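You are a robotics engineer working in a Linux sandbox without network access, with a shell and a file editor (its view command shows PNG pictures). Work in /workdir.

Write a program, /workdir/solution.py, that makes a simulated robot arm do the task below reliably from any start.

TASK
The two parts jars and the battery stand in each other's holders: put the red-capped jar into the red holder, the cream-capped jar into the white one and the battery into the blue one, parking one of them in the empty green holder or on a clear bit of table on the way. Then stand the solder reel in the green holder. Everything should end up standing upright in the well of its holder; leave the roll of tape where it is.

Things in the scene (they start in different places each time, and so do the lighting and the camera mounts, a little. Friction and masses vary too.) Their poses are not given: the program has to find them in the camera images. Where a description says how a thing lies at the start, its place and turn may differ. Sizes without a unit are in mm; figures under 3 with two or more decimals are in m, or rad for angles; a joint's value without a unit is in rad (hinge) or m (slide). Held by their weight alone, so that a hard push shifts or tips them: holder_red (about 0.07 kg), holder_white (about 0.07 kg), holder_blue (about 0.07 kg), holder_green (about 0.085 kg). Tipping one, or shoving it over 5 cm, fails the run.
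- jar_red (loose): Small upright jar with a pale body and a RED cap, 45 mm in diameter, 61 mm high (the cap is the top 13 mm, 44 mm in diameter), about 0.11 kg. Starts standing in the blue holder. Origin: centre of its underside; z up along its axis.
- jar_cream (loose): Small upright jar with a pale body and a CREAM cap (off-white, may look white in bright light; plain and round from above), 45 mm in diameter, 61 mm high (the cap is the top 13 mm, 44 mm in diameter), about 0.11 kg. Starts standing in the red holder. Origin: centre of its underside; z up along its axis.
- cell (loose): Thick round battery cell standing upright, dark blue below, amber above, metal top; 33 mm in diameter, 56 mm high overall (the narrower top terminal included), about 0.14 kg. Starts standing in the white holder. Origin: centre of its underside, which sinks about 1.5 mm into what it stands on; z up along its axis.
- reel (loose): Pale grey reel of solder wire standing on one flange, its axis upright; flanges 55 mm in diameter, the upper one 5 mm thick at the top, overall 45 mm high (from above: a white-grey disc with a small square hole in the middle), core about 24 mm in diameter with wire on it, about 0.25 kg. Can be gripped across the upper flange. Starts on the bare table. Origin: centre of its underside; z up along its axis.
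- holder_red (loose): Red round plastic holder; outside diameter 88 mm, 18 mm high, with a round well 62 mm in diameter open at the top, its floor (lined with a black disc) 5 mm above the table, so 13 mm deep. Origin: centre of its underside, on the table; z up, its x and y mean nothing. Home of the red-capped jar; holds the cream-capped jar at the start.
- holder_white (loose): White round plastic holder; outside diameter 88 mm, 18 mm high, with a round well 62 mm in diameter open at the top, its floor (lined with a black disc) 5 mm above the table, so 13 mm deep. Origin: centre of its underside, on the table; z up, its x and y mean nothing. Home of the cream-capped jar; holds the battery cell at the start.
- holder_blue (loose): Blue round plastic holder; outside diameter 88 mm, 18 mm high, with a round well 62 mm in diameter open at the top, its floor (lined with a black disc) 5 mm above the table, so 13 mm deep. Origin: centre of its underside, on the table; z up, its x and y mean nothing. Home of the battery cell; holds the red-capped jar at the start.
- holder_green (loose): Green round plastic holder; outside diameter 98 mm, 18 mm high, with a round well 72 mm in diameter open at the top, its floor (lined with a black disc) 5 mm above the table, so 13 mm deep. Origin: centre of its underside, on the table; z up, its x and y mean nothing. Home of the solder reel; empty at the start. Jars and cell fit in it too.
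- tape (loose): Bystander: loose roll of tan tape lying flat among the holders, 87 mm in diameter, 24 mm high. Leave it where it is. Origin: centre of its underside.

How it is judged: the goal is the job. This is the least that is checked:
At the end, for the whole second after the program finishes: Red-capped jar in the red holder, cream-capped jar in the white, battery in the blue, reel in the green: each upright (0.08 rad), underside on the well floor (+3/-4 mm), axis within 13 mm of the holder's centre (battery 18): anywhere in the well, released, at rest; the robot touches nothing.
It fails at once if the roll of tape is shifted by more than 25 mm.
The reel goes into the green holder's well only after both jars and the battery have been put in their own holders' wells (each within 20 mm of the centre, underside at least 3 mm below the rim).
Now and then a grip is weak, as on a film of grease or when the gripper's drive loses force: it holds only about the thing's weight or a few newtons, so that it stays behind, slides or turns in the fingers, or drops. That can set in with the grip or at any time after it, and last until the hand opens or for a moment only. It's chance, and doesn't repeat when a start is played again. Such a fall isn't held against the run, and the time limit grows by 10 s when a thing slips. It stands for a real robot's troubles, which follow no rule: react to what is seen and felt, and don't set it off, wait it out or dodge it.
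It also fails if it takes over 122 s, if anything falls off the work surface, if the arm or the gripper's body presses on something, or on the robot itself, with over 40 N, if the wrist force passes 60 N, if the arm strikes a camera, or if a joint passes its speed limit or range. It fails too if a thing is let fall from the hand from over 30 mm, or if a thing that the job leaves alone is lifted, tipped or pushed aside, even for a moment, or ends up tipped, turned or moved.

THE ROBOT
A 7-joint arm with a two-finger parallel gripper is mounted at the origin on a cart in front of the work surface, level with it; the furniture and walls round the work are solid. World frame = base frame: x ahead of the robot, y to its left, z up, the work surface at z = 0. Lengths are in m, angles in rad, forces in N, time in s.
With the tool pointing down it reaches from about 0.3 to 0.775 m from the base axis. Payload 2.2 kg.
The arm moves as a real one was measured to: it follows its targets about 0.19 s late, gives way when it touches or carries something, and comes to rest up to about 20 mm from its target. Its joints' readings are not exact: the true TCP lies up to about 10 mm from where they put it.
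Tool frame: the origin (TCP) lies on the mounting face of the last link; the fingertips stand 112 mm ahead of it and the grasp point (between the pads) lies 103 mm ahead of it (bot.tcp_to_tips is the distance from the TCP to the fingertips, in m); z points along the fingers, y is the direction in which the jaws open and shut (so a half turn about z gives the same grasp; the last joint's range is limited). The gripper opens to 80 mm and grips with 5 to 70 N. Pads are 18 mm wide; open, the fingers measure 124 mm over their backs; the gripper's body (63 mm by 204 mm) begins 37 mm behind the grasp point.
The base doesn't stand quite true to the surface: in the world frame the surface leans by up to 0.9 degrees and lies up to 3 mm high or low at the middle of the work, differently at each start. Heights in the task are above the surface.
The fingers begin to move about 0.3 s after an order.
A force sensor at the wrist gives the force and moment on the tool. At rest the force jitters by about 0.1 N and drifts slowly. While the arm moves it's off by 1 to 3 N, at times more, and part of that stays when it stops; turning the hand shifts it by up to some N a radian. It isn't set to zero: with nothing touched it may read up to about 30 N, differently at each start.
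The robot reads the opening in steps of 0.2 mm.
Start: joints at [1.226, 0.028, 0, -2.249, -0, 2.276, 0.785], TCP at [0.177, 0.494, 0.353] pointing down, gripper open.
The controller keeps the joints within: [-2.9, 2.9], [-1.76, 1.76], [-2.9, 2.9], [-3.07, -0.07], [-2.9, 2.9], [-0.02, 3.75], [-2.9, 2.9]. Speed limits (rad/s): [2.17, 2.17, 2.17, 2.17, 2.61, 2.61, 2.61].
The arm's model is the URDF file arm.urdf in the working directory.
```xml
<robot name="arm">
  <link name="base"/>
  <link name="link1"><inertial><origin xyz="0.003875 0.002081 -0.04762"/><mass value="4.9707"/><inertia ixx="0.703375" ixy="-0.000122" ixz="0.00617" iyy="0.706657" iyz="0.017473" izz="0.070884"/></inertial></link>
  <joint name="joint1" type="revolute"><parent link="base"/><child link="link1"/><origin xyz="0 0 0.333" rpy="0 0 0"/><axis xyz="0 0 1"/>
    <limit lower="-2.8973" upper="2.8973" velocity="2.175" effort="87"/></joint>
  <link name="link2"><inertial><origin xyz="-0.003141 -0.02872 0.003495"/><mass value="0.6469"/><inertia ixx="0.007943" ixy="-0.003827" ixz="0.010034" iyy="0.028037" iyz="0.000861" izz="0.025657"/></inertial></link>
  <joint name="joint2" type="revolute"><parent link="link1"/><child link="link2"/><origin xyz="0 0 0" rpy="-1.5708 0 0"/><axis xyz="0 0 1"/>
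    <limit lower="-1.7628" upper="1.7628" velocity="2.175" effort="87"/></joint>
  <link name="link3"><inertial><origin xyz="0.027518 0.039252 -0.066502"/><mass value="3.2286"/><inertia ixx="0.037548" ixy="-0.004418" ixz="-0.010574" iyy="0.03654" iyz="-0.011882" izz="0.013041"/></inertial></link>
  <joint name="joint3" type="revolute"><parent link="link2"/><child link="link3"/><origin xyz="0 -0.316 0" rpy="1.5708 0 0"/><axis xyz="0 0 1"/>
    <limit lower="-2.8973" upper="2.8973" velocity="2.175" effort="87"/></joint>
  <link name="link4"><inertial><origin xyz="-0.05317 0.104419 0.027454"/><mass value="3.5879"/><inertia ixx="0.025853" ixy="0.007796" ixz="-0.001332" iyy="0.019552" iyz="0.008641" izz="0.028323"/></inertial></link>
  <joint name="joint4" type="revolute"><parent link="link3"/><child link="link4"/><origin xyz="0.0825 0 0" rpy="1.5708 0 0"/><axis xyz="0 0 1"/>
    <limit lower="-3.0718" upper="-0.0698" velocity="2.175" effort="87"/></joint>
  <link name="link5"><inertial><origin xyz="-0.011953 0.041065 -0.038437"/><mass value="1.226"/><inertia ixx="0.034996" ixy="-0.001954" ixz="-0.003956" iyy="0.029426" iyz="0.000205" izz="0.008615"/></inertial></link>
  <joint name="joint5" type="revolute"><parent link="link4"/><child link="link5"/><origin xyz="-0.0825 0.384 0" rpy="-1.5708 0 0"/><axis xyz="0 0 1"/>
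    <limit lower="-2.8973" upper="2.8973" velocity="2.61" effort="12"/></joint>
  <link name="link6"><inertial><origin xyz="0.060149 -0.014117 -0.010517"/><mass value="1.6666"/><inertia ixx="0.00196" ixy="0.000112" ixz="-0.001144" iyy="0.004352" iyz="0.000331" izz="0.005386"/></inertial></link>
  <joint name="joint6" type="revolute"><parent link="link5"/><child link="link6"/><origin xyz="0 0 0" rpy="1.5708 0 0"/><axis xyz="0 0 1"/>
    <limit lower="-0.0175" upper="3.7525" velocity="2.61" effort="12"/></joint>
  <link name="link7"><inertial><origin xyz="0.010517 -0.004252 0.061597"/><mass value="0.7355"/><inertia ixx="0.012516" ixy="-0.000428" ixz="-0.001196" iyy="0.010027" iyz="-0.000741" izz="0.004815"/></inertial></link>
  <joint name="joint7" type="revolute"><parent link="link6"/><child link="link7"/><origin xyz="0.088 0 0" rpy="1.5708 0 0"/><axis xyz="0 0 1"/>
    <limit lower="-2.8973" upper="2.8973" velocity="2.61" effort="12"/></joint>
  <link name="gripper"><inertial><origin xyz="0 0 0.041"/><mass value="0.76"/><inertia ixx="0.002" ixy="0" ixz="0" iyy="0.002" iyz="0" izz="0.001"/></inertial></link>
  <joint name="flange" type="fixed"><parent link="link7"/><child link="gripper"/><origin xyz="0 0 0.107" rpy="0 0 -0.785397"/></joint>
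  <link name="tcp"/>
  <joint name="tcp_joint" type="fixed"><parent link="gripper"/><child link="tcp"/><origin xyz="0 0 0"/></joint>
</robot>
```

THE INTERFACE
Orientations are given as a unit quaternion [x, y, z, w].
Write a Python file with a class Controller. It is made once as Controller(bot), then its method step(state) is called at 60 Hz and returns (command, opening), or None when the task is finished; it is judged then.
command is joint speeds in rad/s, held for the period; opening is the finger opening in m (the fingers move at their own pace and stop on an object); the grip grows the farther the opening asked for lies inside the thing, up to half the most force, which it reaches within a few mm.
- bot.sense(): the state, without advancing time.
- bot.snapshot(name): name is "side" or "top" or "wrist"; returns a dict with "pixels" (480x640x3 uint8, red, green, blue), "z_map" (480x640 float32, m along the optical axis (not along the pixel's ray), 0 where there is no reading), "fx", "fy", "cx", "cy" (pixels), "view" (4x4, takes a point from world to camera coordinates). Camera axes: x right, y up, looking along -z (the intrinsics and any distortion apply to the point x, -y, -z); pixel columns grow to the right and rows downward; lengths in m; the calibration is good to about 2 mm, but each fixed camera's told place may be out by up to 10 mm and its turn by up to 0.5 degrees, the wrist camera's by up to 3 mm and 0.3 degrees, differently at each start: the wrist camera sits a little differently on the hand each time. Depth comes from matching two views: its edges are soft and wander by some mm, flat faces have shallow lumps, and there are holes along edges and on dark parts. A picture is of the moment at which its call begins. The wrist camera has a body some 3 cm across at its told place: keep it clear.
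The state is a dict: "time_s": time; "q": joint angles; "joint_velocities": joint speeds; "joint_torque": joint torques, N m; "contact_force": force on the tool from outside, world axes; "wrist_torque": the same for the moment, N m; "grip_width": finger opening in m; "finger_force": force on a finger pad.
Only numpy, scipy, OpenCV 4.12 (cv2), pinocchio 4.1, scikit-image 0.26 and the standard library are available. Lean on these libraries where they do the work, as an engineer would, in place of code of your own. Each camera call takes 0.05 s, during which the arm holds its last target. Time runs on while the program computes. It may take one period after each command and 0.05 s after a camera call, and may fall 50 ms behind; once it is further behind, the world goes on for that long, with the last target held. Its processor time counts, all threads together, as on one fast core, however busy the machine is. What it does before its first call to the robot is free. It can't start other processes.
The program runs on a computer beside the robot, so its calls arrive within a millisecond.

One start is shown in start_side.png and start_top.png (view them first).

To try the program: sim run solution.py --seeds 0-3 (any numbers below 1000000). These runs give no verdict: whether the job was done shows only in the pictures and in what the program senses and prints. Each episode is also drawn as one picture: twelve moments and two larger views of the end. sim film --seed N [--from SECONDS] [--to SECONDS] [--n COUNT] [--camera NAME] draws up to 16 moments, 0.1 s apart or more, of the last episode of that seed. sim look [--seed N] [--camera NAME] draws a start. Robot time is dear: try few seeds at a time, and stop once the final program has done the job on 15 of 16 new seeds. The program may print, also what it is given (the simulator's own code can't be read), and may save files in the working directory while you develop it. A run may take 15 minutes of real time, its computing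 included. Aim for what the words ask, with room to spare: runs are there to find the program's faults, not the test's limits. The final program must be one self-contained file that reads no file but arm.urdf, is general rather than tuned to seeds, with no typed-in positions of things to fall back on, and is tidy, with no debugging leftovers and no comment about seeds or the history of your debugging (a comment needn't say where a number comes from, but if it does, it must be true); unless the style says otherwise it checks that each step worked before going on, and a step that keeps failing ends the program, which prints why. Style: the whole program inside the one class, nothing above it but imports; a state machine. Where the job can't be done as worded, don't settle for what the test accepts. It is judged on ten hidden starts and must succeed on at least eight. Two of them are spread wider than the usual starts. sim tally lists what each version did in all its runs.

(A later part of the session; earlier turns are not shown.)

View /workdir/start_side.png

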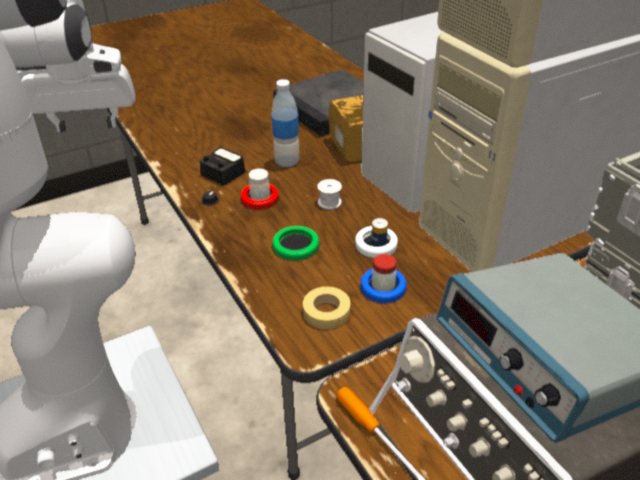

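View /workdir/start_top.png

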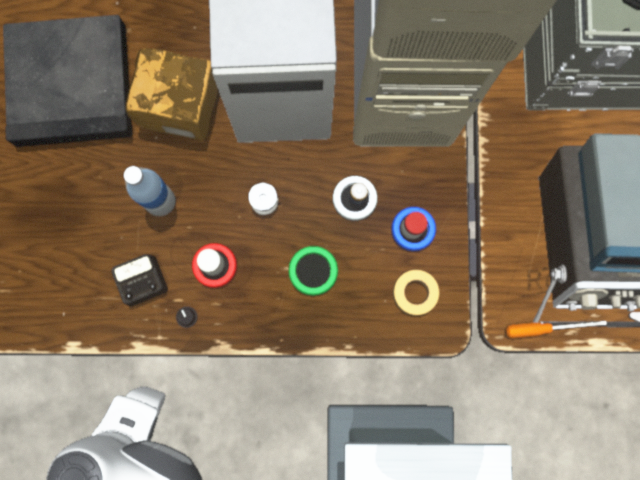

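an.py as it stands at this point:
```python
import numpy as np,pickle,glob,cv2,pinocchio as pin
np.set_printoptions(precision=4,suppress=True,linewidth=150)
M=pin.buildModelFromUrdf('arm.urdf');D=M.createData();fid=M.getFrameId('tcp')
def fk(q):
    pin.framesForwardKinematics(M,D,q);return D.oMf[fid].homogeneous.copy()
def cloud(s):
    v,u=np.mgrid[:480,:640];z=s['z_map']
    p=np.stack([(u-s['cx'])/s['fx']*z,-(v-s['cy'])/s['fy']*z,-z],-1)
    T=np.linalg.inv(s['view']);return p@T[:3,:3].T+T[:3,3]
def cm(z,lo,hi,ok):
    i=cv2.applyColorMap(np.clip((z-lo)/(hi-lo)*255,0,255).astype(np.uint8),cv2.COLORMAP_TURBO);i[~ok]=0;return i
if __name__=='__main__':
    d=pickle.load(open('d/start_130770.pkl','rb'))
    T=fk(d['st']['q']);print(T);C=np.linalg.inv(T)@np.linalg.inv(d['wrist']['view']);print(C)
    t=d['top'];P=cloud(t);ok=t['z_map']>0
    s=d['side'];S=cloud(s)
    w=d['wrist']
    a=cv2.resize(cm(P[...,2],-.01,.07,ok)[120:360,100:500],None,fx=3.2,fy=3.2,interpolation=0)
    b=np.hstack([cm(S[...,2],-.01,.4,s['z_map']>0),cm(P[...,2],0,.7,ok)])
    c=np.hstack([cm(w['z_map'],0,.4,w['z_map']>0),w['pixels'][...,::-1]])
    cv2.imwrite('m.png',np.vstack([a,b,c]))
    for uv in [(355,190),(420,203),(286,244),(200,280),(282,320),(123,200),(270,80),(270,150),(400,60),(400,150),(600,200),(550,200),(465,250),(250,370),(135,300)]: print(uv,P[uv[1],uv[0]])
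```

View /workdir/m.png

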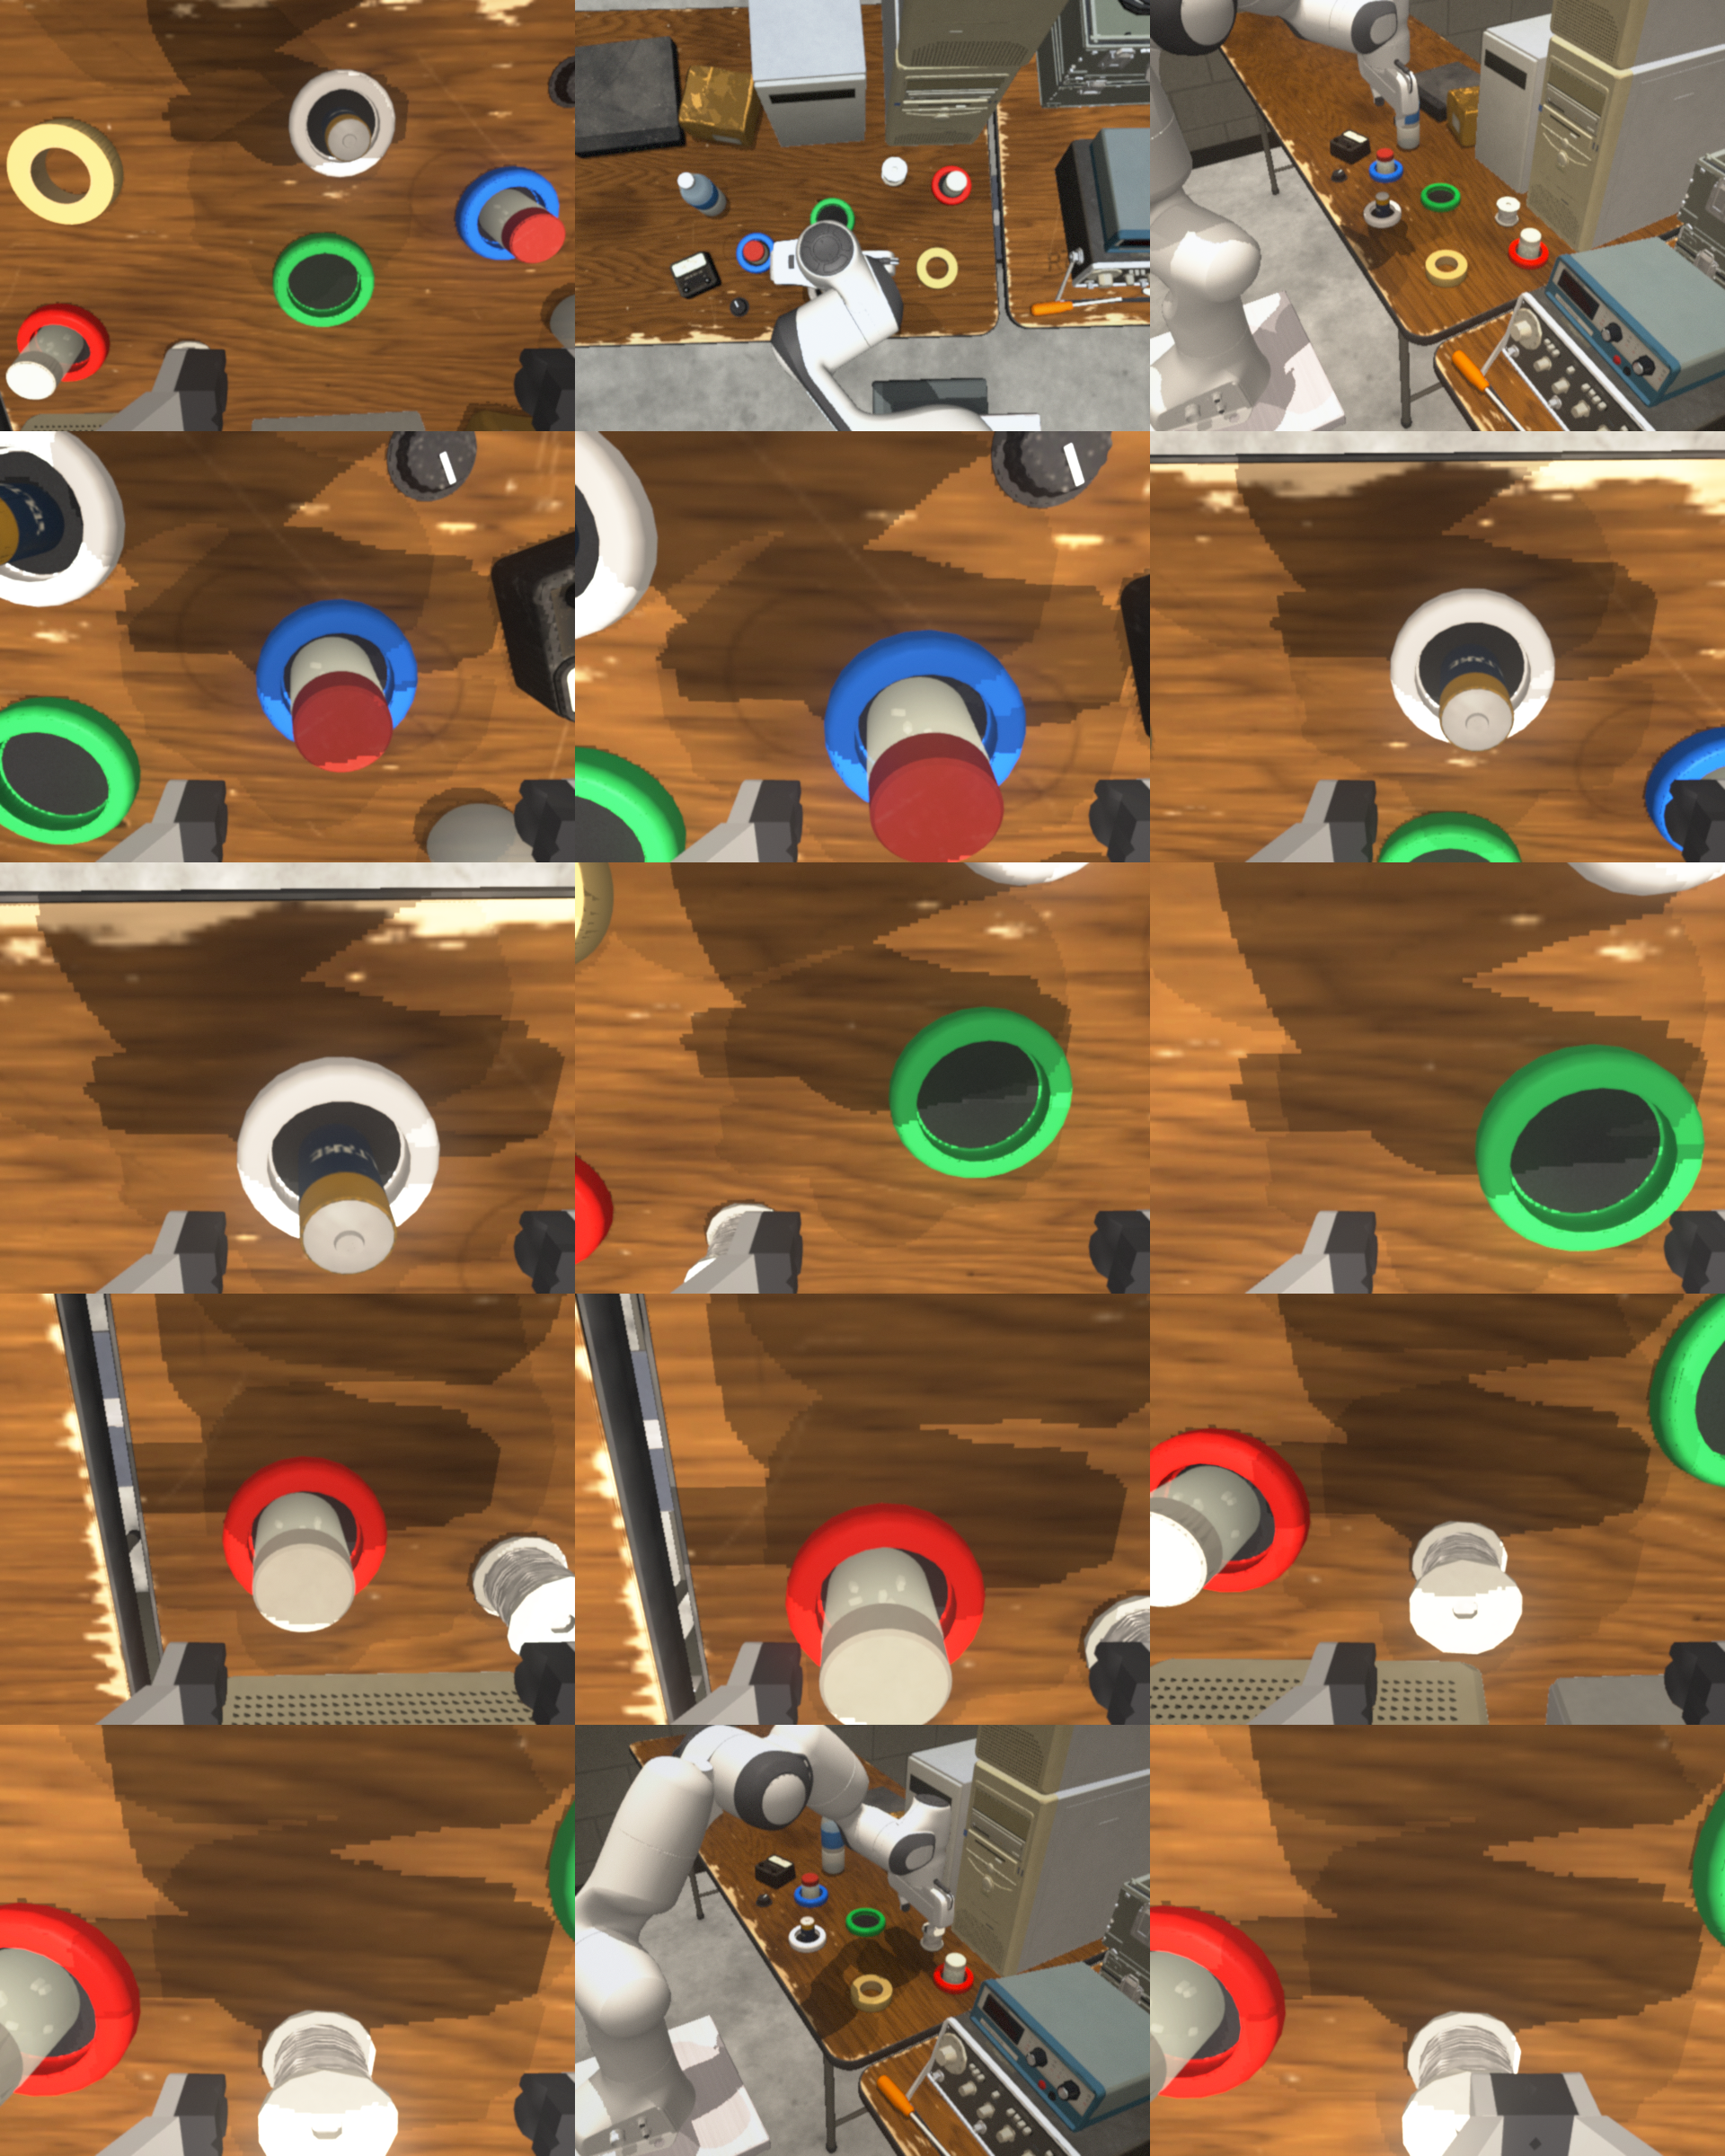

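```bash
cd /workdir; cat > idn.py <<'E'
from an import *
from scipy.optimize import least_squares
log,sn=pickle.load(open('d/probe.pkl','rb'))
t=np.array([l[0]['time_s'] for l in log]);q=np.array([l[0]['q'] for l in log]);u=np.array([l[1] for l in log]);qd=np.array([l[0]['joint_velocities'] for l in log])
tt=np.arange(0,t[-1],1/60);
U=np.stack([np.interp(tt,t,u[:,j]) for j in range(7)],1);Q=np.stack([np.interp(tt,t,q[:,j]) for j in range(7)],1)
def sim(p,j):
    d,tau,db,b,t2=p;ud=np.interp(tt-d,tt,U[:,j]);x=Q[0,j];v=0;o=[]
    for k in range(len(tt)):
        o.append(x)
        e=ud[k]+b-x;e=np.sign(e)*max(abs(e)-db,0);v+=(e/tau-v)*(1-np.exp(-1/60/t2));x+=v/60
    return np.array(o)
for j in (0,1,3,5,6):
    r=least_squares(lambda p:sim(p,j)-Q[:,j],[.05,.12,.01,0,.02],bounds=([0,.02,0,-.1,.002],[.3,.4,.1,.1,.3]),x_scale=[.01,.01,.001,.001,.01])
    print(j,r.x,r.fun.std(),abs(r.fun).max())
i=np.searchsorted(t,25.6)
for k in range(i,i+30):print(round(t[k],3),((u[k]-u[i])*1e3).round(1),((q[k]-q[i])*1e3).round(1))
E
python idn.py
cat > an3.py <<'E'
from an import *
log,sn=pickle.load(open('d/probe.pkl','rb'))
I=[]
for k in (0,3,4,6,8,10,11,12,14):
    s=sn[k];P=cloud(s);I.append(cm(P[...,2],-.01,.08,s['z_map']>0))
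    m=(s['z_map']>0)&(abs(P[...,2])<.012);p=P[m][::20]
    for _ in range(4):
        A=np.c_[p[:,:2]-fk(s['q'])[:2,3],np.ones(len(p))];c=np.linalg.lstsq(A,p[:,2],rcond=None)[0];r=A@c-p[:,2];p=p[abs(r)<2.5*r.std()]
    print(k,c,r.std(), (np.linalg.inv(fk(s['q']))@np.linalg.inv(s['view']))[:3,3])
cv2.imwrite('m.png',np.vstack([np.hstack(I[i:i+3]) for i in range(0,9,3)]))
E
python an3.py
```

View /workdir/m.png

```text
0 [0.05   0.1344 0.0083 0.0017 0.0985] 0.0020253724520615793 0.0048185384270659215
1 [0.1833 0.09   0.0121 0.0135 0.0478] 0.004902802021345594 0.014145394526931088
3 [0.1511 0.1382 0.0132 0.0068 0.002 ] 0.007851145159851674 0.01810074458637967
5 [0.0415 0.1203 0.0298 0.005  0.1125] 0.005712213207247326 0.020552309282539927
6 [ 0.1271  0.0745  0.0198 -0.0027  0.002 ] 0.001621738340902015 0.006992356001012112
25.6 [0. 0. 0. 0. 0. 0. 0.] [0. 0. 0. 0. 0. 0. 0.]
25.717 [ 0.6 -0.7  0.  -1.2 -0.   0.5  0.6] [ 0. -0.  0. -0.  0.  0.  0.]
25.733 [ 1.7 -1.8 -0.  -3.3 -0.   1.4  1.7] [-0.  0.  0.  0.  0. -0.  0.]
25.75 [ 2.7 -3.  -0.  -5.3 -0.   2.3  2.7] [-0. -0. -0. -0.  0.  0.  0.]
25.767 [ 3.4 -3.6 -0.  -6.5 -0.   2.9  3.4] [ 0.  0.  0.  0.  0. -0.  0.]
25.783 [ 3.5 -3.8 -0.  -6.8 -0.   3.   3.5] [0. 0. 0. 0. 0. 0. 0.]
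25.8 [ 3.5 -3.8 -0.  -6.8 -0.   3.   3.5] [ 0. -0.  0. -0.  0. -0.  0.]
25.817 [ 3.5 -3.8 -0.  -6.8 -0.   3.   3.5] [-0.  0.  0.  0.  0. -0.  0.]
25.833 [ 3.5 -3.8 -0.  -6.8 -0.   3.   3.5] [ 0.   0.  -0.  -0.   0.  -0.   0.1]
25.85 [ 3.5 -3.8 -0.  -6.8 -0.   3.   3.5] [-0.  -0.  -0.   0.   0.   0.   0.1]
25.867 [ 3.5 -3.8 -0.  -6.8 -0.   3.   3.5] [ 0.  -0.   0.   0.   0.   0.   0.3]
25.883 [ 3.5 -3.8 -0.  -6.8 -0.   3.   3.5] [ 0.  -0.   0.   0.   0.  -0.   0.4]
25.9 [ 3.5 -3.8 -0.  -6.8 -0.   3.   3.5] [ 0.1  0.   0.  -0.   0.   0.   0.5]
25.917 [ 3.5 -3.8 -0.  -6.8 -0.   3.   3.5] [ 0.1 -0.   0.  -0.   0.  -0.   0.6]
25.933 [ 3.5 -3.8 -0.  -6.8 -0.   3.   3.5] [ 0.1 -0.   0.  -0.   0.  -0.   0.8]
25.95 [ 3.5 -3.8 -0.  -6.8 -0.   3.   3.5] [ 0.2 -0.  -0.  -0.  -0.  -0.   0.9]
25.967 [ 3.5 -3.8 -0.  -6.8 -0.   3.   3.5] [ 0.2 -0.  -0.  -0.   0.   0.   1. ]
25.983 [ 3.5 -3.8 -0.  -6.8 -0.   3.   3.5] [ 0.3 -0.   0.   0.   0.   0.   1.1]
26.0 [ 3.5 -3.8 -0.  -6.8 -0.   3.   3.5] [ 0.3 -0.  -0.   0.   0.  -0.   1.1]
26.017 [ 3.5 -3.8 -0.  -6.8 -0.   3.   3.5] [0.4 0.  0.  0.  0.  0.  1.2]
26.033 [ 3.5 -3.8 -0.  -6.8 -0.   3.   3.5] [ 0.4 -0.   0.   0.   0.  -0.   1.3]
26.05 [ 3.5 -3.8 -0.  -6.8 -0.   3.   3.5] [ 0.5 -0.  -0.  -0.   0.  -0.   1.3]
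26.067 [ 3.5 -3.8 -0.  -6.8 -0.   3.   3.5] [ 0.5 -0.   0.   0.   0.   0.   1.4]
26.083 [ 3.5 -3.8 -0.  -6.8 -0.   3.   3.5] [ 0.6  0.   0.  -0.   0.  -0.   1.4]
26.1 [ 3.5 -3.8 -0.  -6.8 -0.   3.   3.5] [ 0.6 -0.   0.  -0.  -0.   0.   1.5]
26.117 [ 3.5 -3.8 -0.  -6.8 -0.   3.   3.5] [ 0.6 -0.   0.  -0.   0.   0.   1.5]
26.133 [ 3.5 -3.8 -0.  -6.8 -0.   3.   3.5] [ 0.7 -0.   0.   0.   0.  -0.   1.5]
26.15 [ 3.5 -3.8 -0.  -6.8 -0.   3.   3.5] [ 0.7 -0.   0.  -0.  -0.   0.   1.6]
26.167 [ 3.5 -3.8 -0.  -6.8 -0.   3.   3.5] [ 0.7 -0.   0.   0.   0.   0.   1.6]
26.183 [ 3.5 -3.8 -0.  -6.8 -0.   3.   3.5] [ 0.7 -0.   0.  -0.   0.  -0.   1.6]
0 [ 0.0111 -0.0032  0.0023] 0.0007816201834091083 [ 0.0832 -0.0228  0.0216]
3 [ 0.0142 -0.0025  0.0027] 0.0006624912254632898 [ 0.0832 -0.0228  0.0216]
4 [ 0.0139 -0.0024  0.0028] 0.0006061305070924031 [ 0.0832 -0.0228  0.0216]
6 [ 0.0114 -0.001   0.0027] 0.0006046610076433009 [ 0.0832 -0.0228  0.0216]
8 [ 0.0124 -0.008   0.0023] 0.0006055152587836029 [ 0.0832 -0.0228  0.0216]
10 [ 0.0101 -0.0146  0.0024] 0.0006290079139476626 [ 0.0832 -0.0228  0.0216]
11 [ 0.0122 -0.0127  0.0021] 0.000633299568537872 [ 0.0832 -0.0228  0.0216]
12 [ 0.0122 -0.0129  0.0022] 0.0006003596854609026 [ 0.0832 -0.0228  0.0216]
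14 [ 0.0125 -0.0126  0.0022] 0.0005962834905171163 [ 0.0832 -0.0228  0.0216]
```

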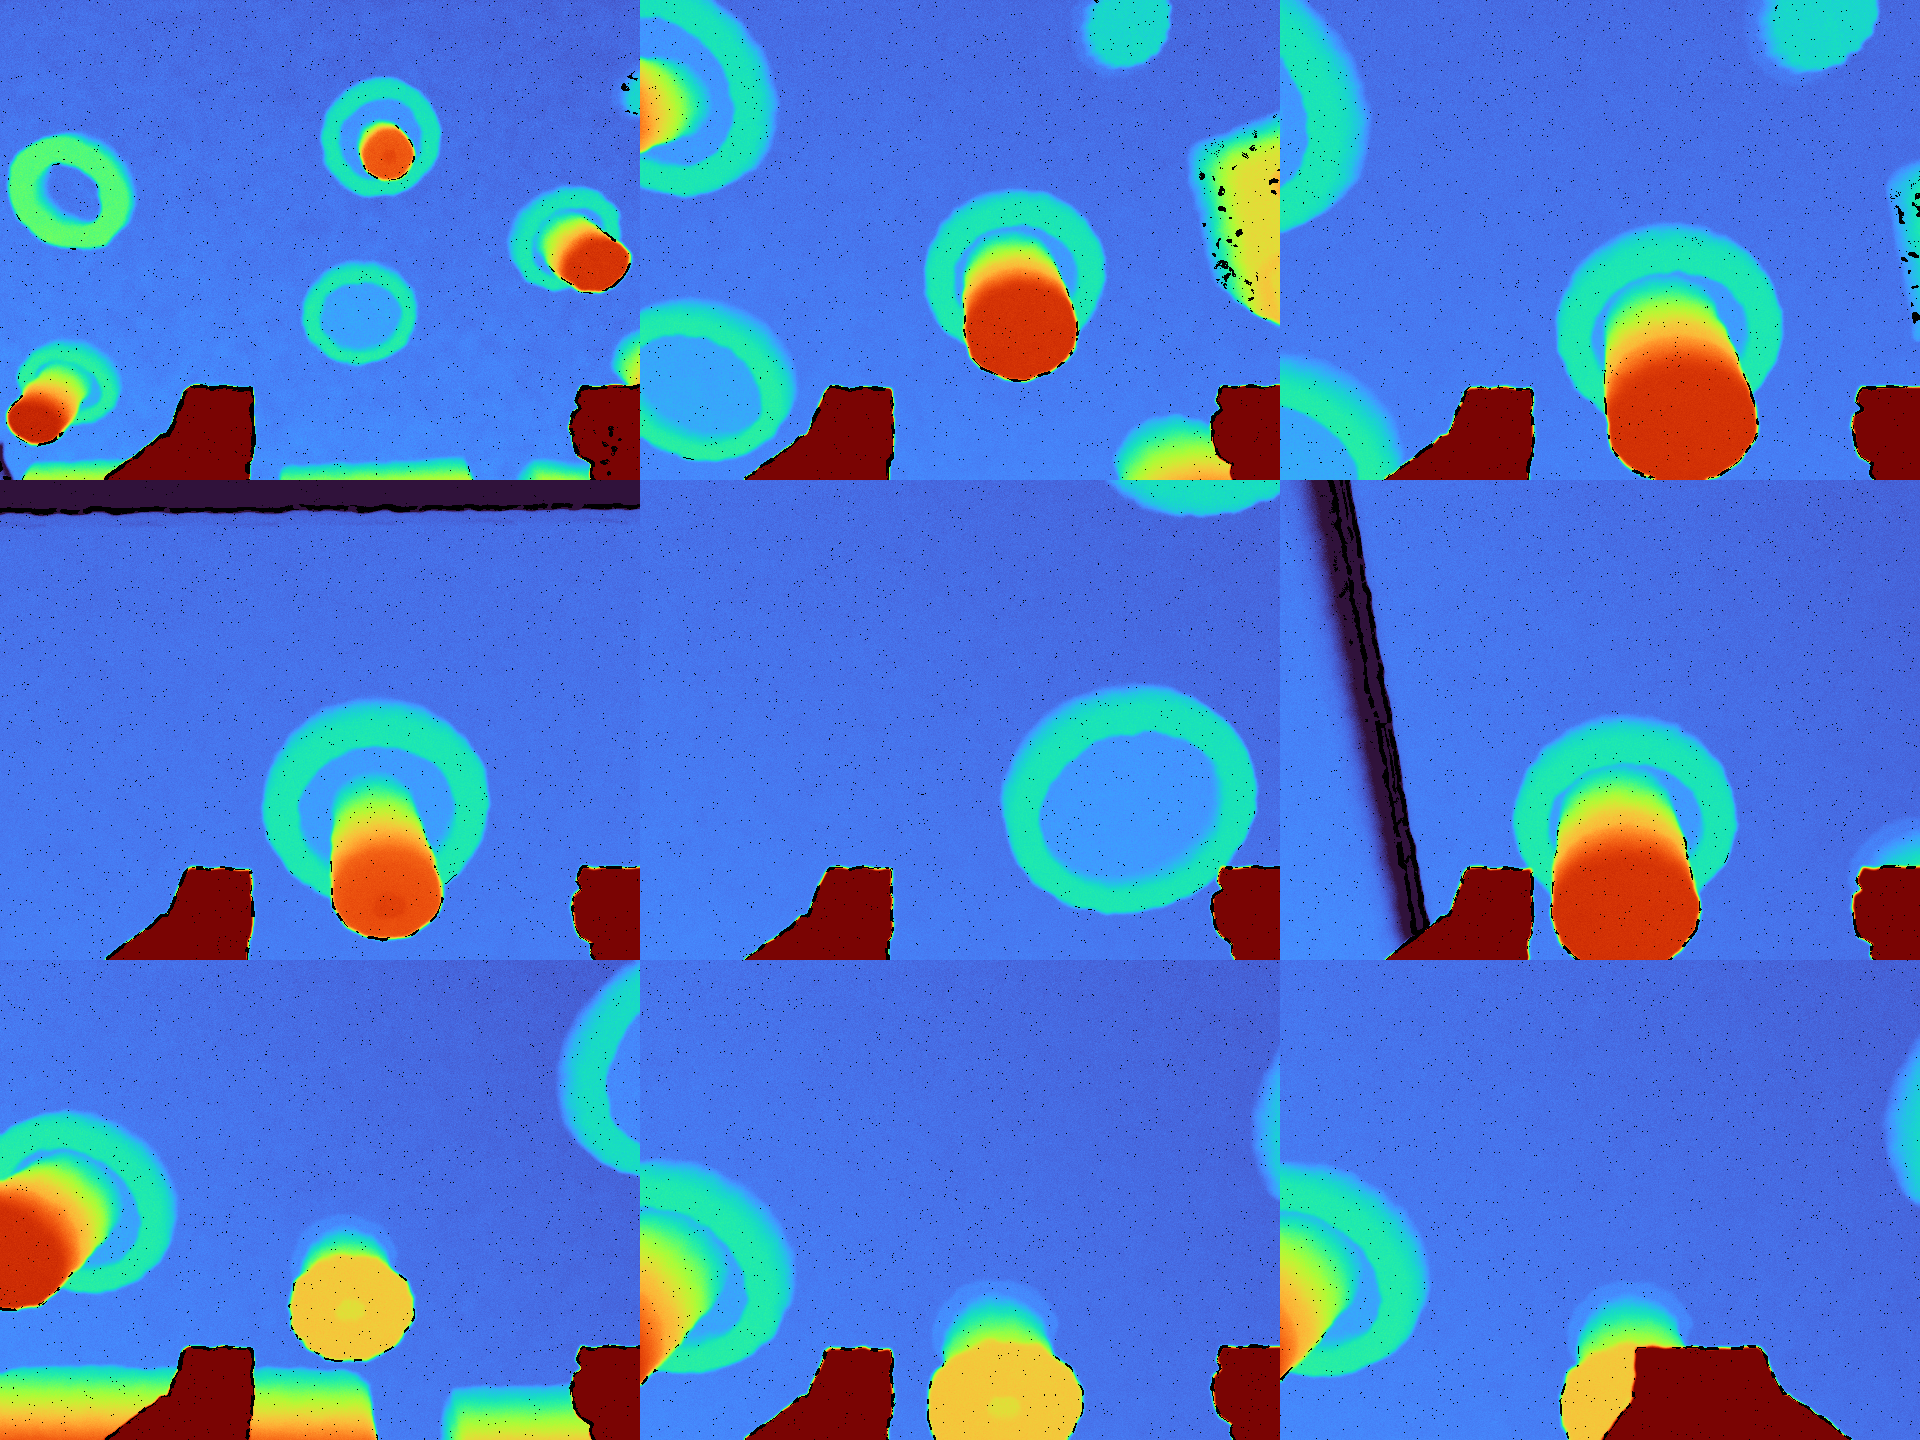

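```bash
cd /workdir; cat > idn.py <<'E'
from an import *
log,sn=pickle.load(open('d/probe.pkl','rb'))
t=np.array([l[0]['time_s'] for l in log]);q=np.array([l[0]['q'] for l in log]);u=np.array([l[1] for l in log]);qd=np.array([l[0]['joint_velocities'] for l in log])
from scipy.ndimage import gaussian_filter1d as g
qa=np.gradient(g(qd,2,axis=0),t,axis=0)
G=np.array([pin.computeGeneralizedGravity(M,D,x).copy() for x in q])
MA=np.array([pin.rnea(M,D,x,v,a).copy() for x,v,a in zip(q,qd,qa)])-G
for j in (0,1,2,3,5,6):
    m=abs(qd[:,j])>.01
    if m.sum()<10: continue
    s=np.sign(qd[:,j])
    A=np.c_[qd[:,j],s,s*abs(G[:,j]),np.ones(len(t)),G[:,j],MA[:,j],qa[:,j]][m];y=(u-q)[m,j]
    c=np.linalg.lstsq(A,y,rcond=None)[0];print(j,c*1e3,(A@c-y).std()*1e3)
    A=A[:,[0,1,3]];c=np.linalg.lstsq(A,y,rcond=None)[0];print('   ',c*1e3,(A@c-y).std()*1e3)
for k in range(490,720,4):print(round(t[k],2),((u-q)[k]*1e3).round(1),(qd[k]*1e3).round(0))
E
python idn.py
```

```text
0 [185.0097   6.5585   0.      -2.1101   0.       2.7363  16.879 ] 2.778410442897952
    [185.3936   6.4337  -2.1285] 11.24096705040394
1 [239.4648  31.3955  -0.4001 -12.7765   0.0502  -6.2387  39.8799] 9.753147281276224
    [240.3725  16.3531 -14.6205] 23.911322063691728
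2 [254.7978  -4.3767  -5.5961   2.894    1.5932   3.5262  15.2141] 0.7129254638818094
    [280.761   -3.2112   2.5581] 1.230752709052931
3 [265.1014 -26.9168   2.2351 -30.7539   1.0712  -8.6828  30.5976] 10.347898974689949
    [266.7997  15.8453  -9.0858] 21.90613843074967
5 [ 150.9457  449.2813 -189.7404  305.7676 -142.8381 -158.025     8.4146] 7.644446852664559
    [161.8284  27.9257  -5.0391] 12.988449574338855
6 [  198.5839    16.8706  2581.8389     1.2268 -1587.0519 -1030.6115    22.1313] 3.4748227163797365
    [198.6603  19.0206   1.1269] 18.88933162513277
8.42 [ -8.9 -56.4  -0.1 -74.9  -0.   37.3  11.5] [ 0.  1.  0.  1.  0.  1. -0.]
8.48 [ -14.   -82.1   -0.1 -111.2   -0.    48.3    6.1] [ -9. -14.  -0. -38.   0.  13.  -0.]
8.55 [ -19.3 -109.6   -0.1 -147.6   -0.    57.7   -0.5] [ -30.  -79.    0. -160.   -0.   77.    0.]
8.62 [ -24.2 -135.4   -0.1 -179.2   -0.    63.8   -8.3] [ -57. -170.   -0. -302.    0.  128.    0.]
8.68 [ -28.3 -157.2   -0.  -204.1    0.    67.2  -17. ] [ -84. -269.   -1. -432.    2.  157.    0.]
8.75 [ -31.6 -174.     0.  -221.8   -0.    68.7  -26.6] [-105. -367.   -1. -545.    0.  170.   -1.]
8.82 [ -34.1 -185.1    0.1 -232.2   -0.    68.6  -36.3] [-124. -452.   -0. -631.   -0.  171.  -29.]
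8.88 [ -35.7 -190.5    0.2 -235.3   -0.    67.3  -42.7] [-141. -519.   -2. -694.   -0.  164.  -90.]
8.95 [ -36.2 -190.2    0.3 -231.6   -0.    64.9  -45.8] [-154. -565.   -1. -732.    0.  155. -127.]
9.02 [ -35.7 -184.7    0.3 -221.9   -0.    61.7  -46.6] [-162. -590.   -1. -744.   -0.  139. -146.]
9.08 [ -34.  -174.7    0.4 -206.8   -0.    57.8  -45.7] [-163. -591.   -0. -730.   -0.  124. -155.]
9.15 [ -31.3 -160.7    0.4 -187.6   -0.    53.7  -43.5] [-158. -573.   -0. -695.   -1.  109. -152.]
9.22 [ -27.6 -143.5    0.5 -165.2   -0.    49.4  -40.2] [-147. -537.   -0. -638.    0.   90. -144.]
9.28 [ -23.3 -124.     0.5 -141.1   -0.    45.4  -36.1] [-129. -484.    1. -566.    0.   74. -128.]
9.35 [ -18.7 -103.5    0.5 -116.5   -0.    41.8  -31.6] [-108. -418.   -0. -483.    1.   63. -105.]
9.42 [-14.2 -83.1   0.5 -92.8  -0.   38.5 -27.1] [ -80. -346.   -0. -391.    1.   49.  -81.]
9.48 [-10.4 -64.5   0.5 -71.7  -0.   35.8 -23.2] [ -54. -267.   -0. -300.    0.   38.  -55.]
9.55 [ -7.7 -49.5   0.5 -54.9  -0.   33.5 -20.4] [ -29. -189.    0. -211.   -0.   31.  -31.]
9.62 [ -6.4 -39.4   0.5 -43.4  -0.   31.7 -19.1] [  -9. -117.    0. -134.    0.   25.  -10.]
9.68 [ -6.3 -33.6   0.5 -36.7  -0.   30.3 -18.8] [  0. -58.  -0. -73.   0.  18.  -0.]
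9.75 [ -6.3 -31.1   0.5 -33.2  -0.   29.2 -18.8] [  0. -18.   0. -32.  -2.  14.   0.]
9.82 [ -6.3 -30.6   0.5 -32.   -0.   28.3 -18.8] [  0.   2.   0. -12.  -1.  10.   1.]
9.88 [ -6.3 -30.6   0.5 -31.4  -0.   27.8 -18.8] [-1. -1.  1. -5.  0.  4.  1.]
9.95 [ -6.3 -30.6   0.5 -31.1  -0.   27.6 -18.8] [-1.  1.  0. -0. -1.  2.  2.]
10.02 [ -6.3 -30.6   0.5 -31.1  -0.   27.6 -18.8] [-0. -0.  0. -0. -0.  1.  0.]
10.08 [ -6.3 -30.6   0.5 -31.1  -0.   27.6 -18.8] [-1.  0. -0. -1.  0.  0. -1.]
10.15 [ -6.3 -30.6   0.5 -31.1  -0.   27.5 -18.8] [-0. -0.  0. -0. -0. -0.  0.]
10.22 [ -6.3 -30.6   0.4 -31.1  -0.   27.5 -18.8] [ 1. -1.  0. -0. -0.  1. -0.]
10.28 [ -6.3 -30.6   0.5 -31.1  -0.   27.5 -18.8] [-1. -0. -0. -0.  0.  1.  1.]
10.35 [ -6.3 -30.6   0.5 -31.1  -0.   27.5 -18.8] [ 1.  1. -1.  0.  0. -0. -1.]
10.42 [ -6.3 -30.6   0.5 -31.1  -0.   27.5 -18.8] [ 0. -0. -0. -0.  0.  1. -1.]
10.48 [ -6.3 -30.6   0.5 -31.1  -0.   27.5 -18.8] [-1.  1.  0. -1.  1.  1.  1.]
10.55 [ -6.3 -30.6   0.5 -31.1  -0.   27.5 -18.8] [ 0.  1. -1. -0.  0. -1. -1.]
10.67 [ -6.3 -29.6   0.5 -31.2  -0.   28.7 -18.8] [-1.  0.  0. -0.  0.  1.  0.]
10.73 [ -6.3 -25.1   0.5 -31.6  -0.   33.6 -18.8] [ 0. -0. -0. -1.  0.  1. -1.]
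10.8 [ -6.3 -16.1   0.5 -32.2  -0.   42.9 -18.8] [ 0. -0.  0. -7.  1. 15. -0.]
10.87 [ -6.3  -2.8   0.5 -32.   -0.   55.3 -18.8] [  0.  -0.   0. -28.  -1.  47.  -0.]
10.93 [ -6.3  14.    0.5 -29.7  -0.   68.2 -18.8] [ -0.  -1.   1. -62.   1.  95.  -0.]
11.0 [ -6.3  31.9   0.5 -24.9  -0.   78.8 -18.8] [  1.  29.  -0. -85.  -0. 156.   1.]
11.07 [ -6.3  46.3   0.5 -18.9  -0.   84.5 -18.8] [ -1.  94.   1. -85.   1. 215.  -0.]
11.13 [ -6.3  53.9   0.5 -13.   -0.   84.1 -18.8] [ -1. 165.  -1. -73.  -0. 261.   0.]
11.2 [ -6.3  52.9   0.5  -8.3  -0.   77.4 -18.8] [ -1. 226.  -0. -48.  -0. 280.  -0.]
11.27 [ -6.3  43.9   0.5  -5.7  -0.   65.9 -18.8] [ -0. 261.  -2. -16.   1. 265.  -1.]
11.33 [ -6.3  29.2   0.5  -5.2  -0.   51.9 -18.8] [  0. 256.  -1.   0.  -0. 234.   0.]
11.4 [ -6.3  13.8   0.5  -5.2  -0.   38.2 -18.8] [ -0. 211.  -0.  -3.  -1. 182.  -0.]
11.47 [ -6.3   1.9   0.5  -5.2  -0.   28.3 -18.8] [ -1. 145.  -0.  -0.  -1. 116.   0.]
11.53 [ -6.3  -5.3   0.5  -5.2  -0.   22.7 -18.8] [-0. 75. -0. -1.  0. 56. -0.]
11.6 [ -6.3  -8.3   0.5  -5.2  -0.   20.6 -18.8] [ 1. 17. -1. -1. -0. 10.  0.]
11.67 [ -6.3  -8.5   0.5  -5.2  -0.   20.3 -18.8] [-0.  1. -0. -2. -1. 11.  0.]
11.73 [ -6.3  -8.5   0.5  -5.2  -0.   20.  -18.8] [ 0.  1.  1. -2. -1.  6. -1.]
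11.8 [ -6.3  -8.5   0.5  -5.2  -0.   19.8 -18.8] [-1. -0. -0. -1.  0.  2.  1.]
11.87 [ -6.3  -8.6   0.5  -5.2  -0.   19.8 -18.8] [-0.  0.  0. -1.  0.  1. -0.]
11.93 [ -6.3  -8.5   0.5  -5.2  -0.   19.8 -18.8] [-0.  0. -0.  0.  0.  0.  1.]
12.0 [ -6.3  -8.5   0.5  -5.2  -0.   19.8 -18.8] [-0.  0.  1.  1. -0. -0. -1.]
12.07 [ -6.3  -8.5   0.5  -5.2  -0.   19.8 -18.8] [ 0. -0. -0.  1.  0.  1.  0.]
12.13 [ -6.3  -8.5   0.5  -5.2  -0.   19.8 -18.8] [-1. -0. -0. -0. -1. -0.  1.]
12.2 [ -6.3  -8.5   0.5  -5.2  -0.   19.8 -18.8] [ 0.  0.  0.  1.  0. -1. -0.]
12.27 [ -6.3  -8.5   0.5  -5.2  -0.   19.8 -18.8] [ 0. -1. -1. -1. -0.  1. -1.]
```

```bash
cd /workdir; cat > an4.py <<'E'
from an import *
from scipy.optimize import least_squares
log,sn=pickle.load(open('d/probe.pkl','rb'))
out=[]
for k,c0,lo,hi in [(3,(.497,.43),.06,.07),(6,(.416,.278),.056,.064),(8,(.567,.269),.014,.02),(9,(.628,.01),.06,.07),(11,(.662,.1315),.041,.048),(0,(.662,.1315),.041,.048)][:5]:
    s=sn[k];P=cloud(s);ok=s['z_map']>0;col=s['pixels'][ok];P=P[ok]
    p=P[abs(P[:,2])<.012][::20]
    for _ in range(4):
        A=np.c_[p[:,:2],np.ones(len(p))];c=np.linalg.lstsq(A,p[:,2],rcond=None)[0];r=A@c-p[:,2];p=p[abs(r)<2.5*r.std()]
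    h=P[:,2]-P[:,:2]@c[:2]-c[2];P[:,:2]+=np.outer(h,c[:2])
    m=(np.linalg.norm(P[:,:2]-c0,axis=1)<.065)&(h>lo)&(h<hi)
    cc=np.array(cv2.minEnclosingCircle(P[m,:2].astype(np.float32)[:,None]*1000)[0])/1000
    print(c0,cc,P[m,:2].mean(0))
    r=np.linalg.norm(P[:,:2]-cc,axis=1);m=(r<.06)&(h<.075)&(h>-.003)
    im=np.full((640,480,3),(90,60,60),np.uint8)
    for g in range(0,80,10):cv2.line(im,(g*8,0),(g*8,640),(0,0,0));cv2.line(im,(0,615-g*8),(480,615-g*8),(0,0,0))
    im[(615-h[m]*8000).astype(int).clip(0,639),(r[m]*8000).astype(int)]=col[m][:,::-1];out.append(im)
cv2.imwrite('m.png',np.vstack([np.hstack(out[:3]),np.hstack(out[3:]+[out[0]*0])]))
E
python an4.py; for s in $(seq 10 33); do sim look --seed $s --camera top; done | awk '{print $2}' > looks.txt; python -c "
import cv2,numpy as np
I=[cv2.imread(f.strip())[100:370,80:500] for f in open('looks.txt')]
cv2.imwrite('m2.png',np.vstack([np.hstack(I[i:i+4]) for i in range(0,24,4)]))"
```

View /workdir/m.png

View /workdir/m2.png

```text
(0.497, 0.43) [0.5156 0.4263] [0.5117 0.4255]
(0.416, 0.278) [0.421  0.2799] [0.4295 0.2746]
(0.567, 0.269) [0.5839 0.2648] [0.5747 0.2598]
(0.628, 0.01) [ 0.6474 -0.0087] [ 0.6437 -0.0083]
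(0.662, 0.1315) [0.6839 0.121 ] [0.681  0.1213]
```

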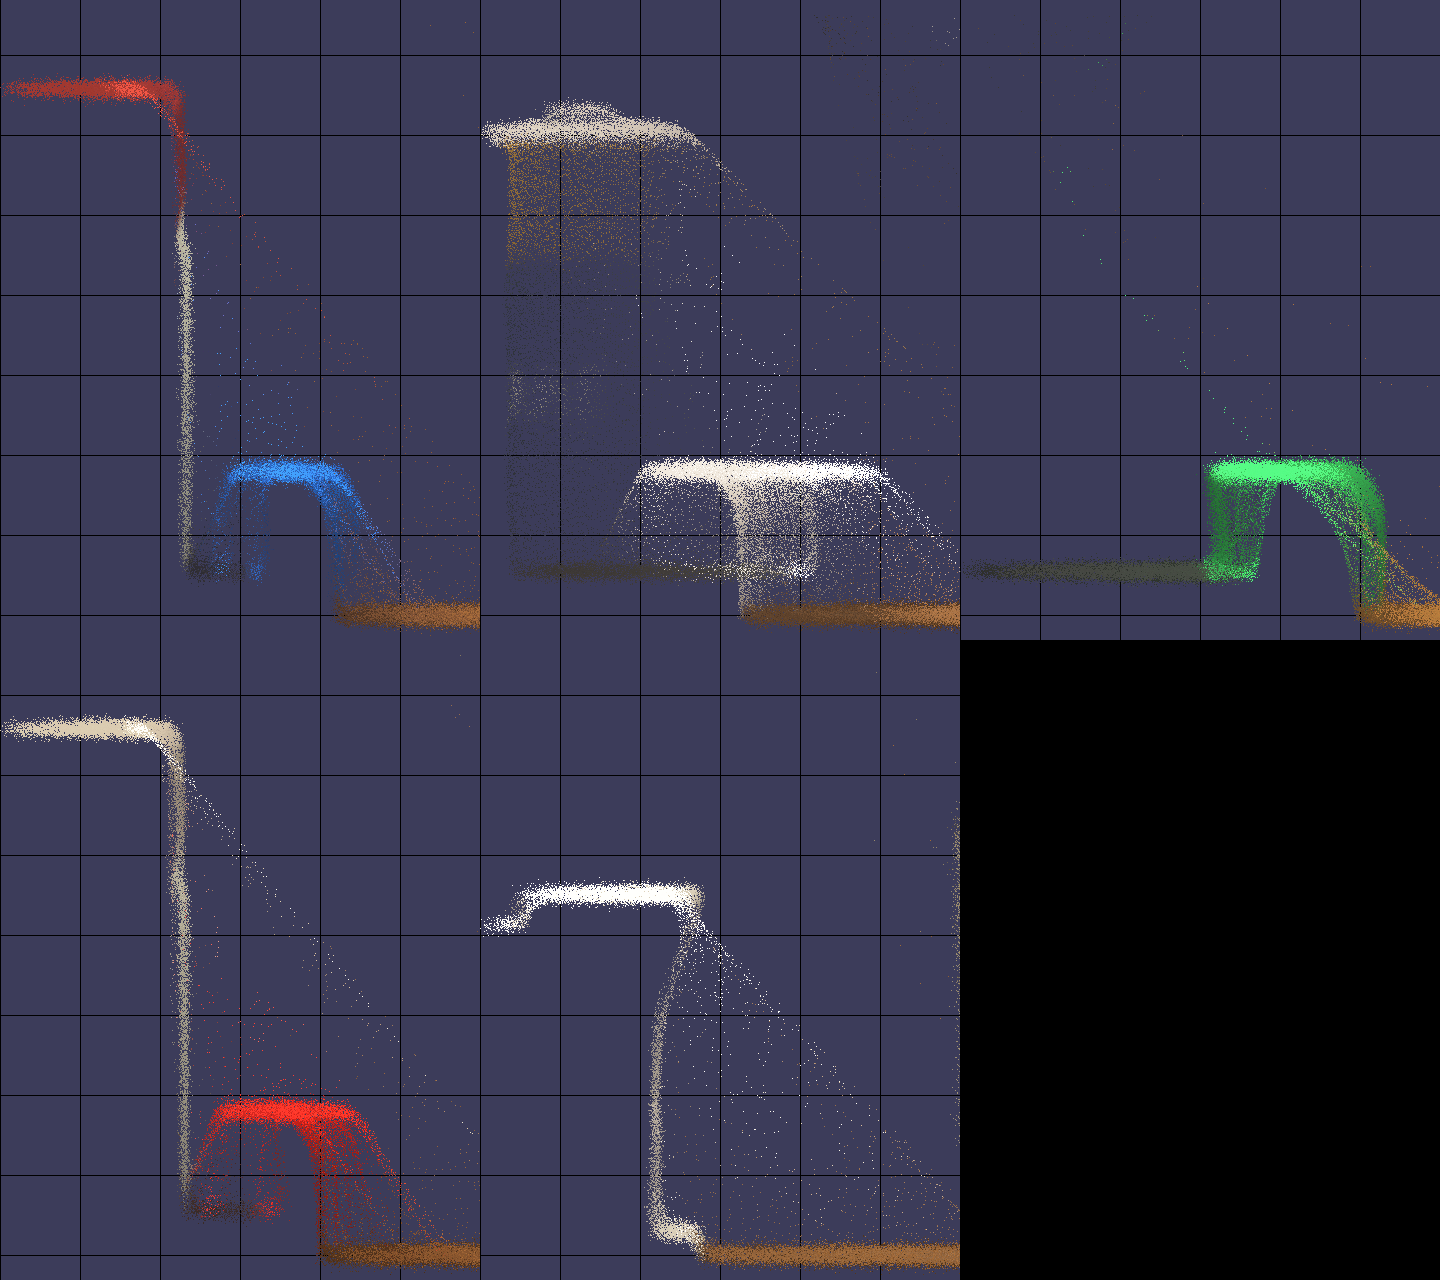

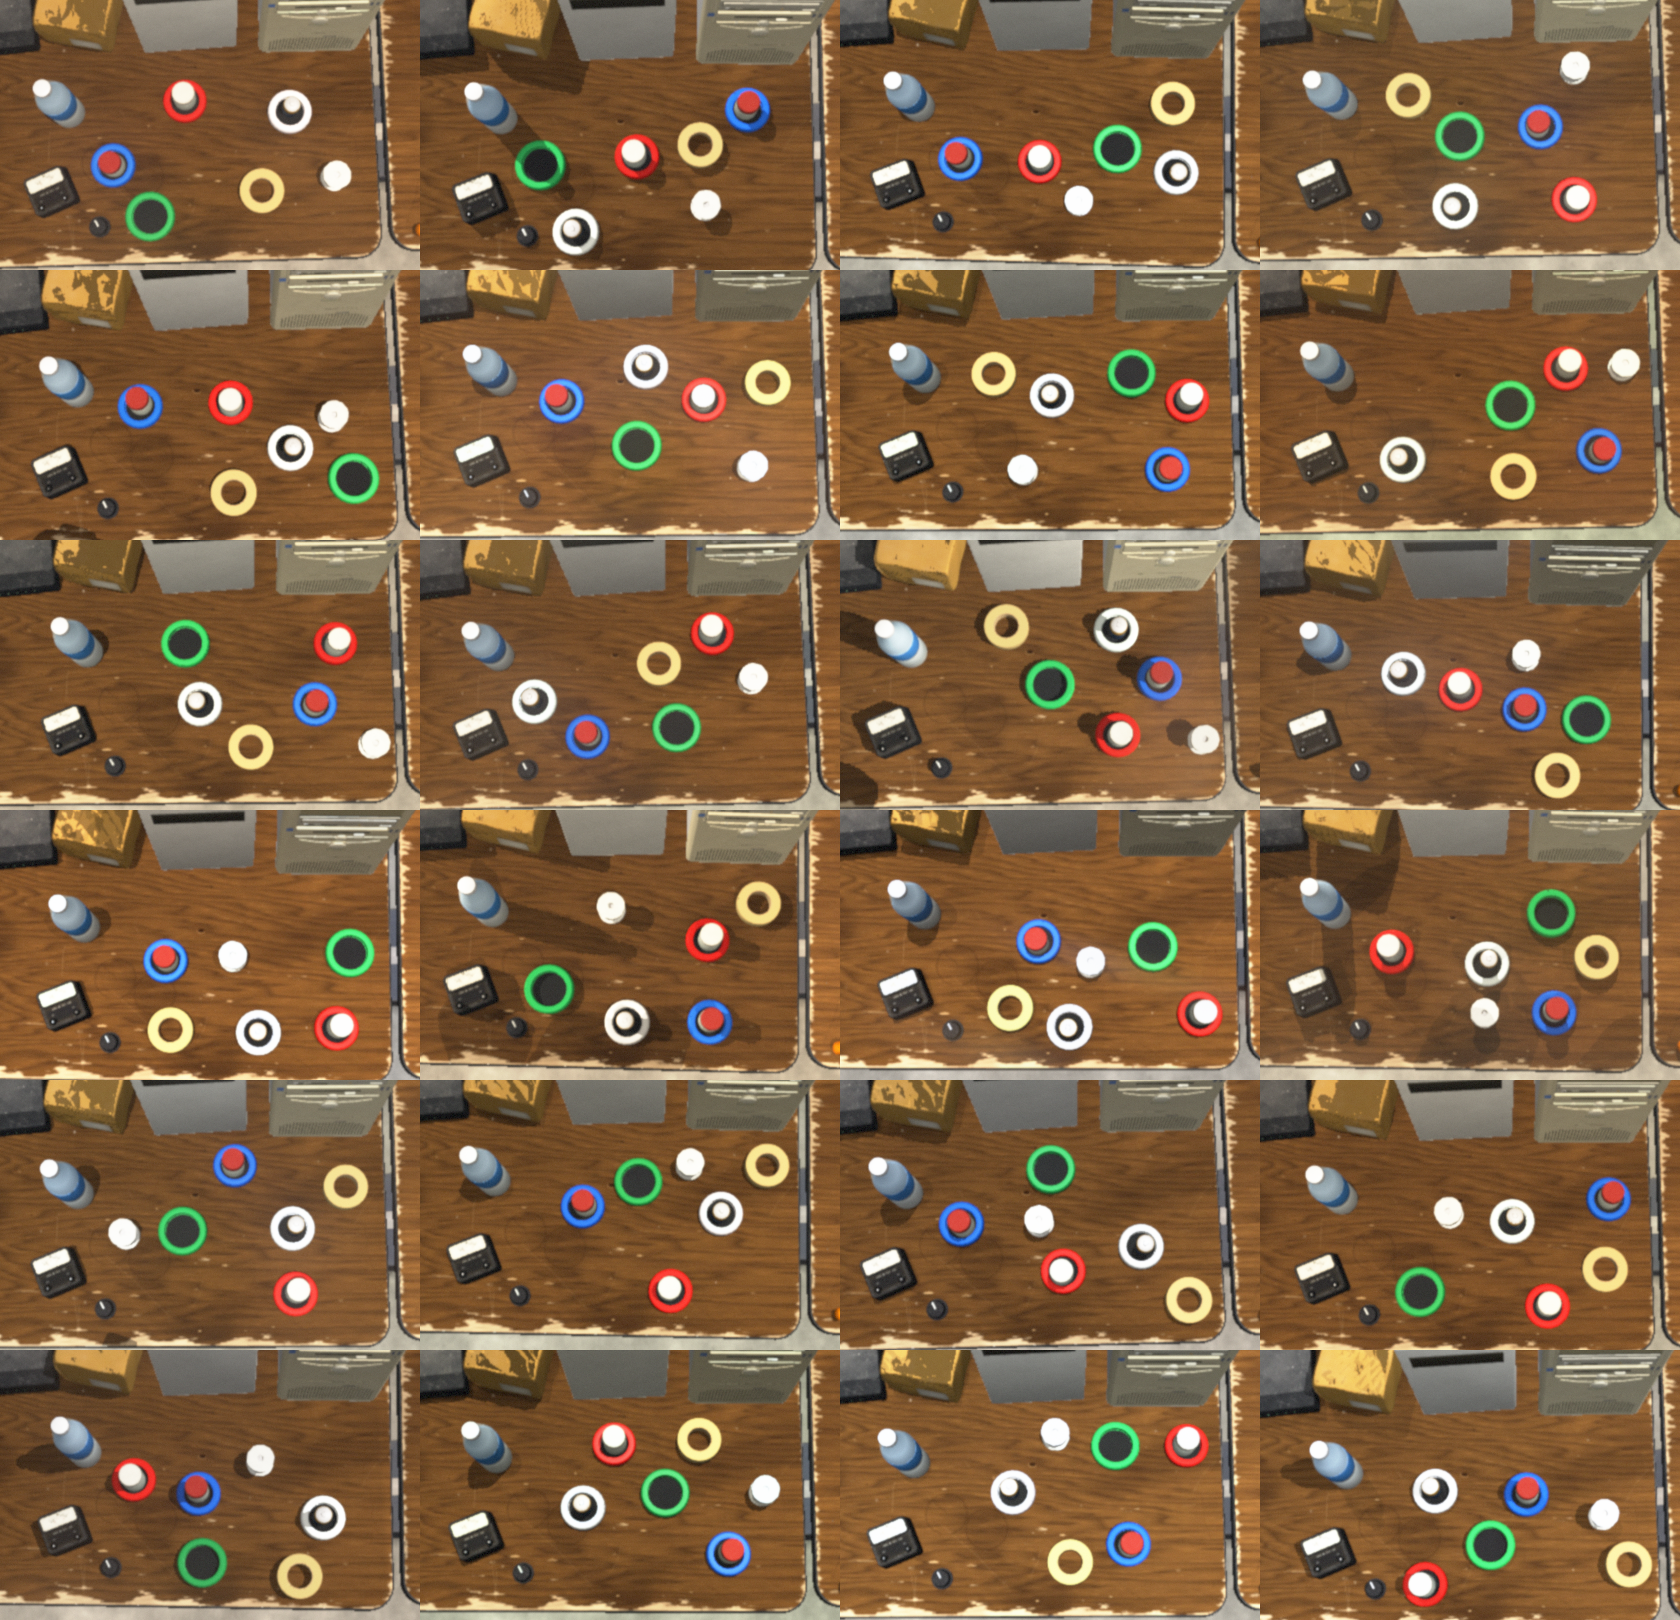

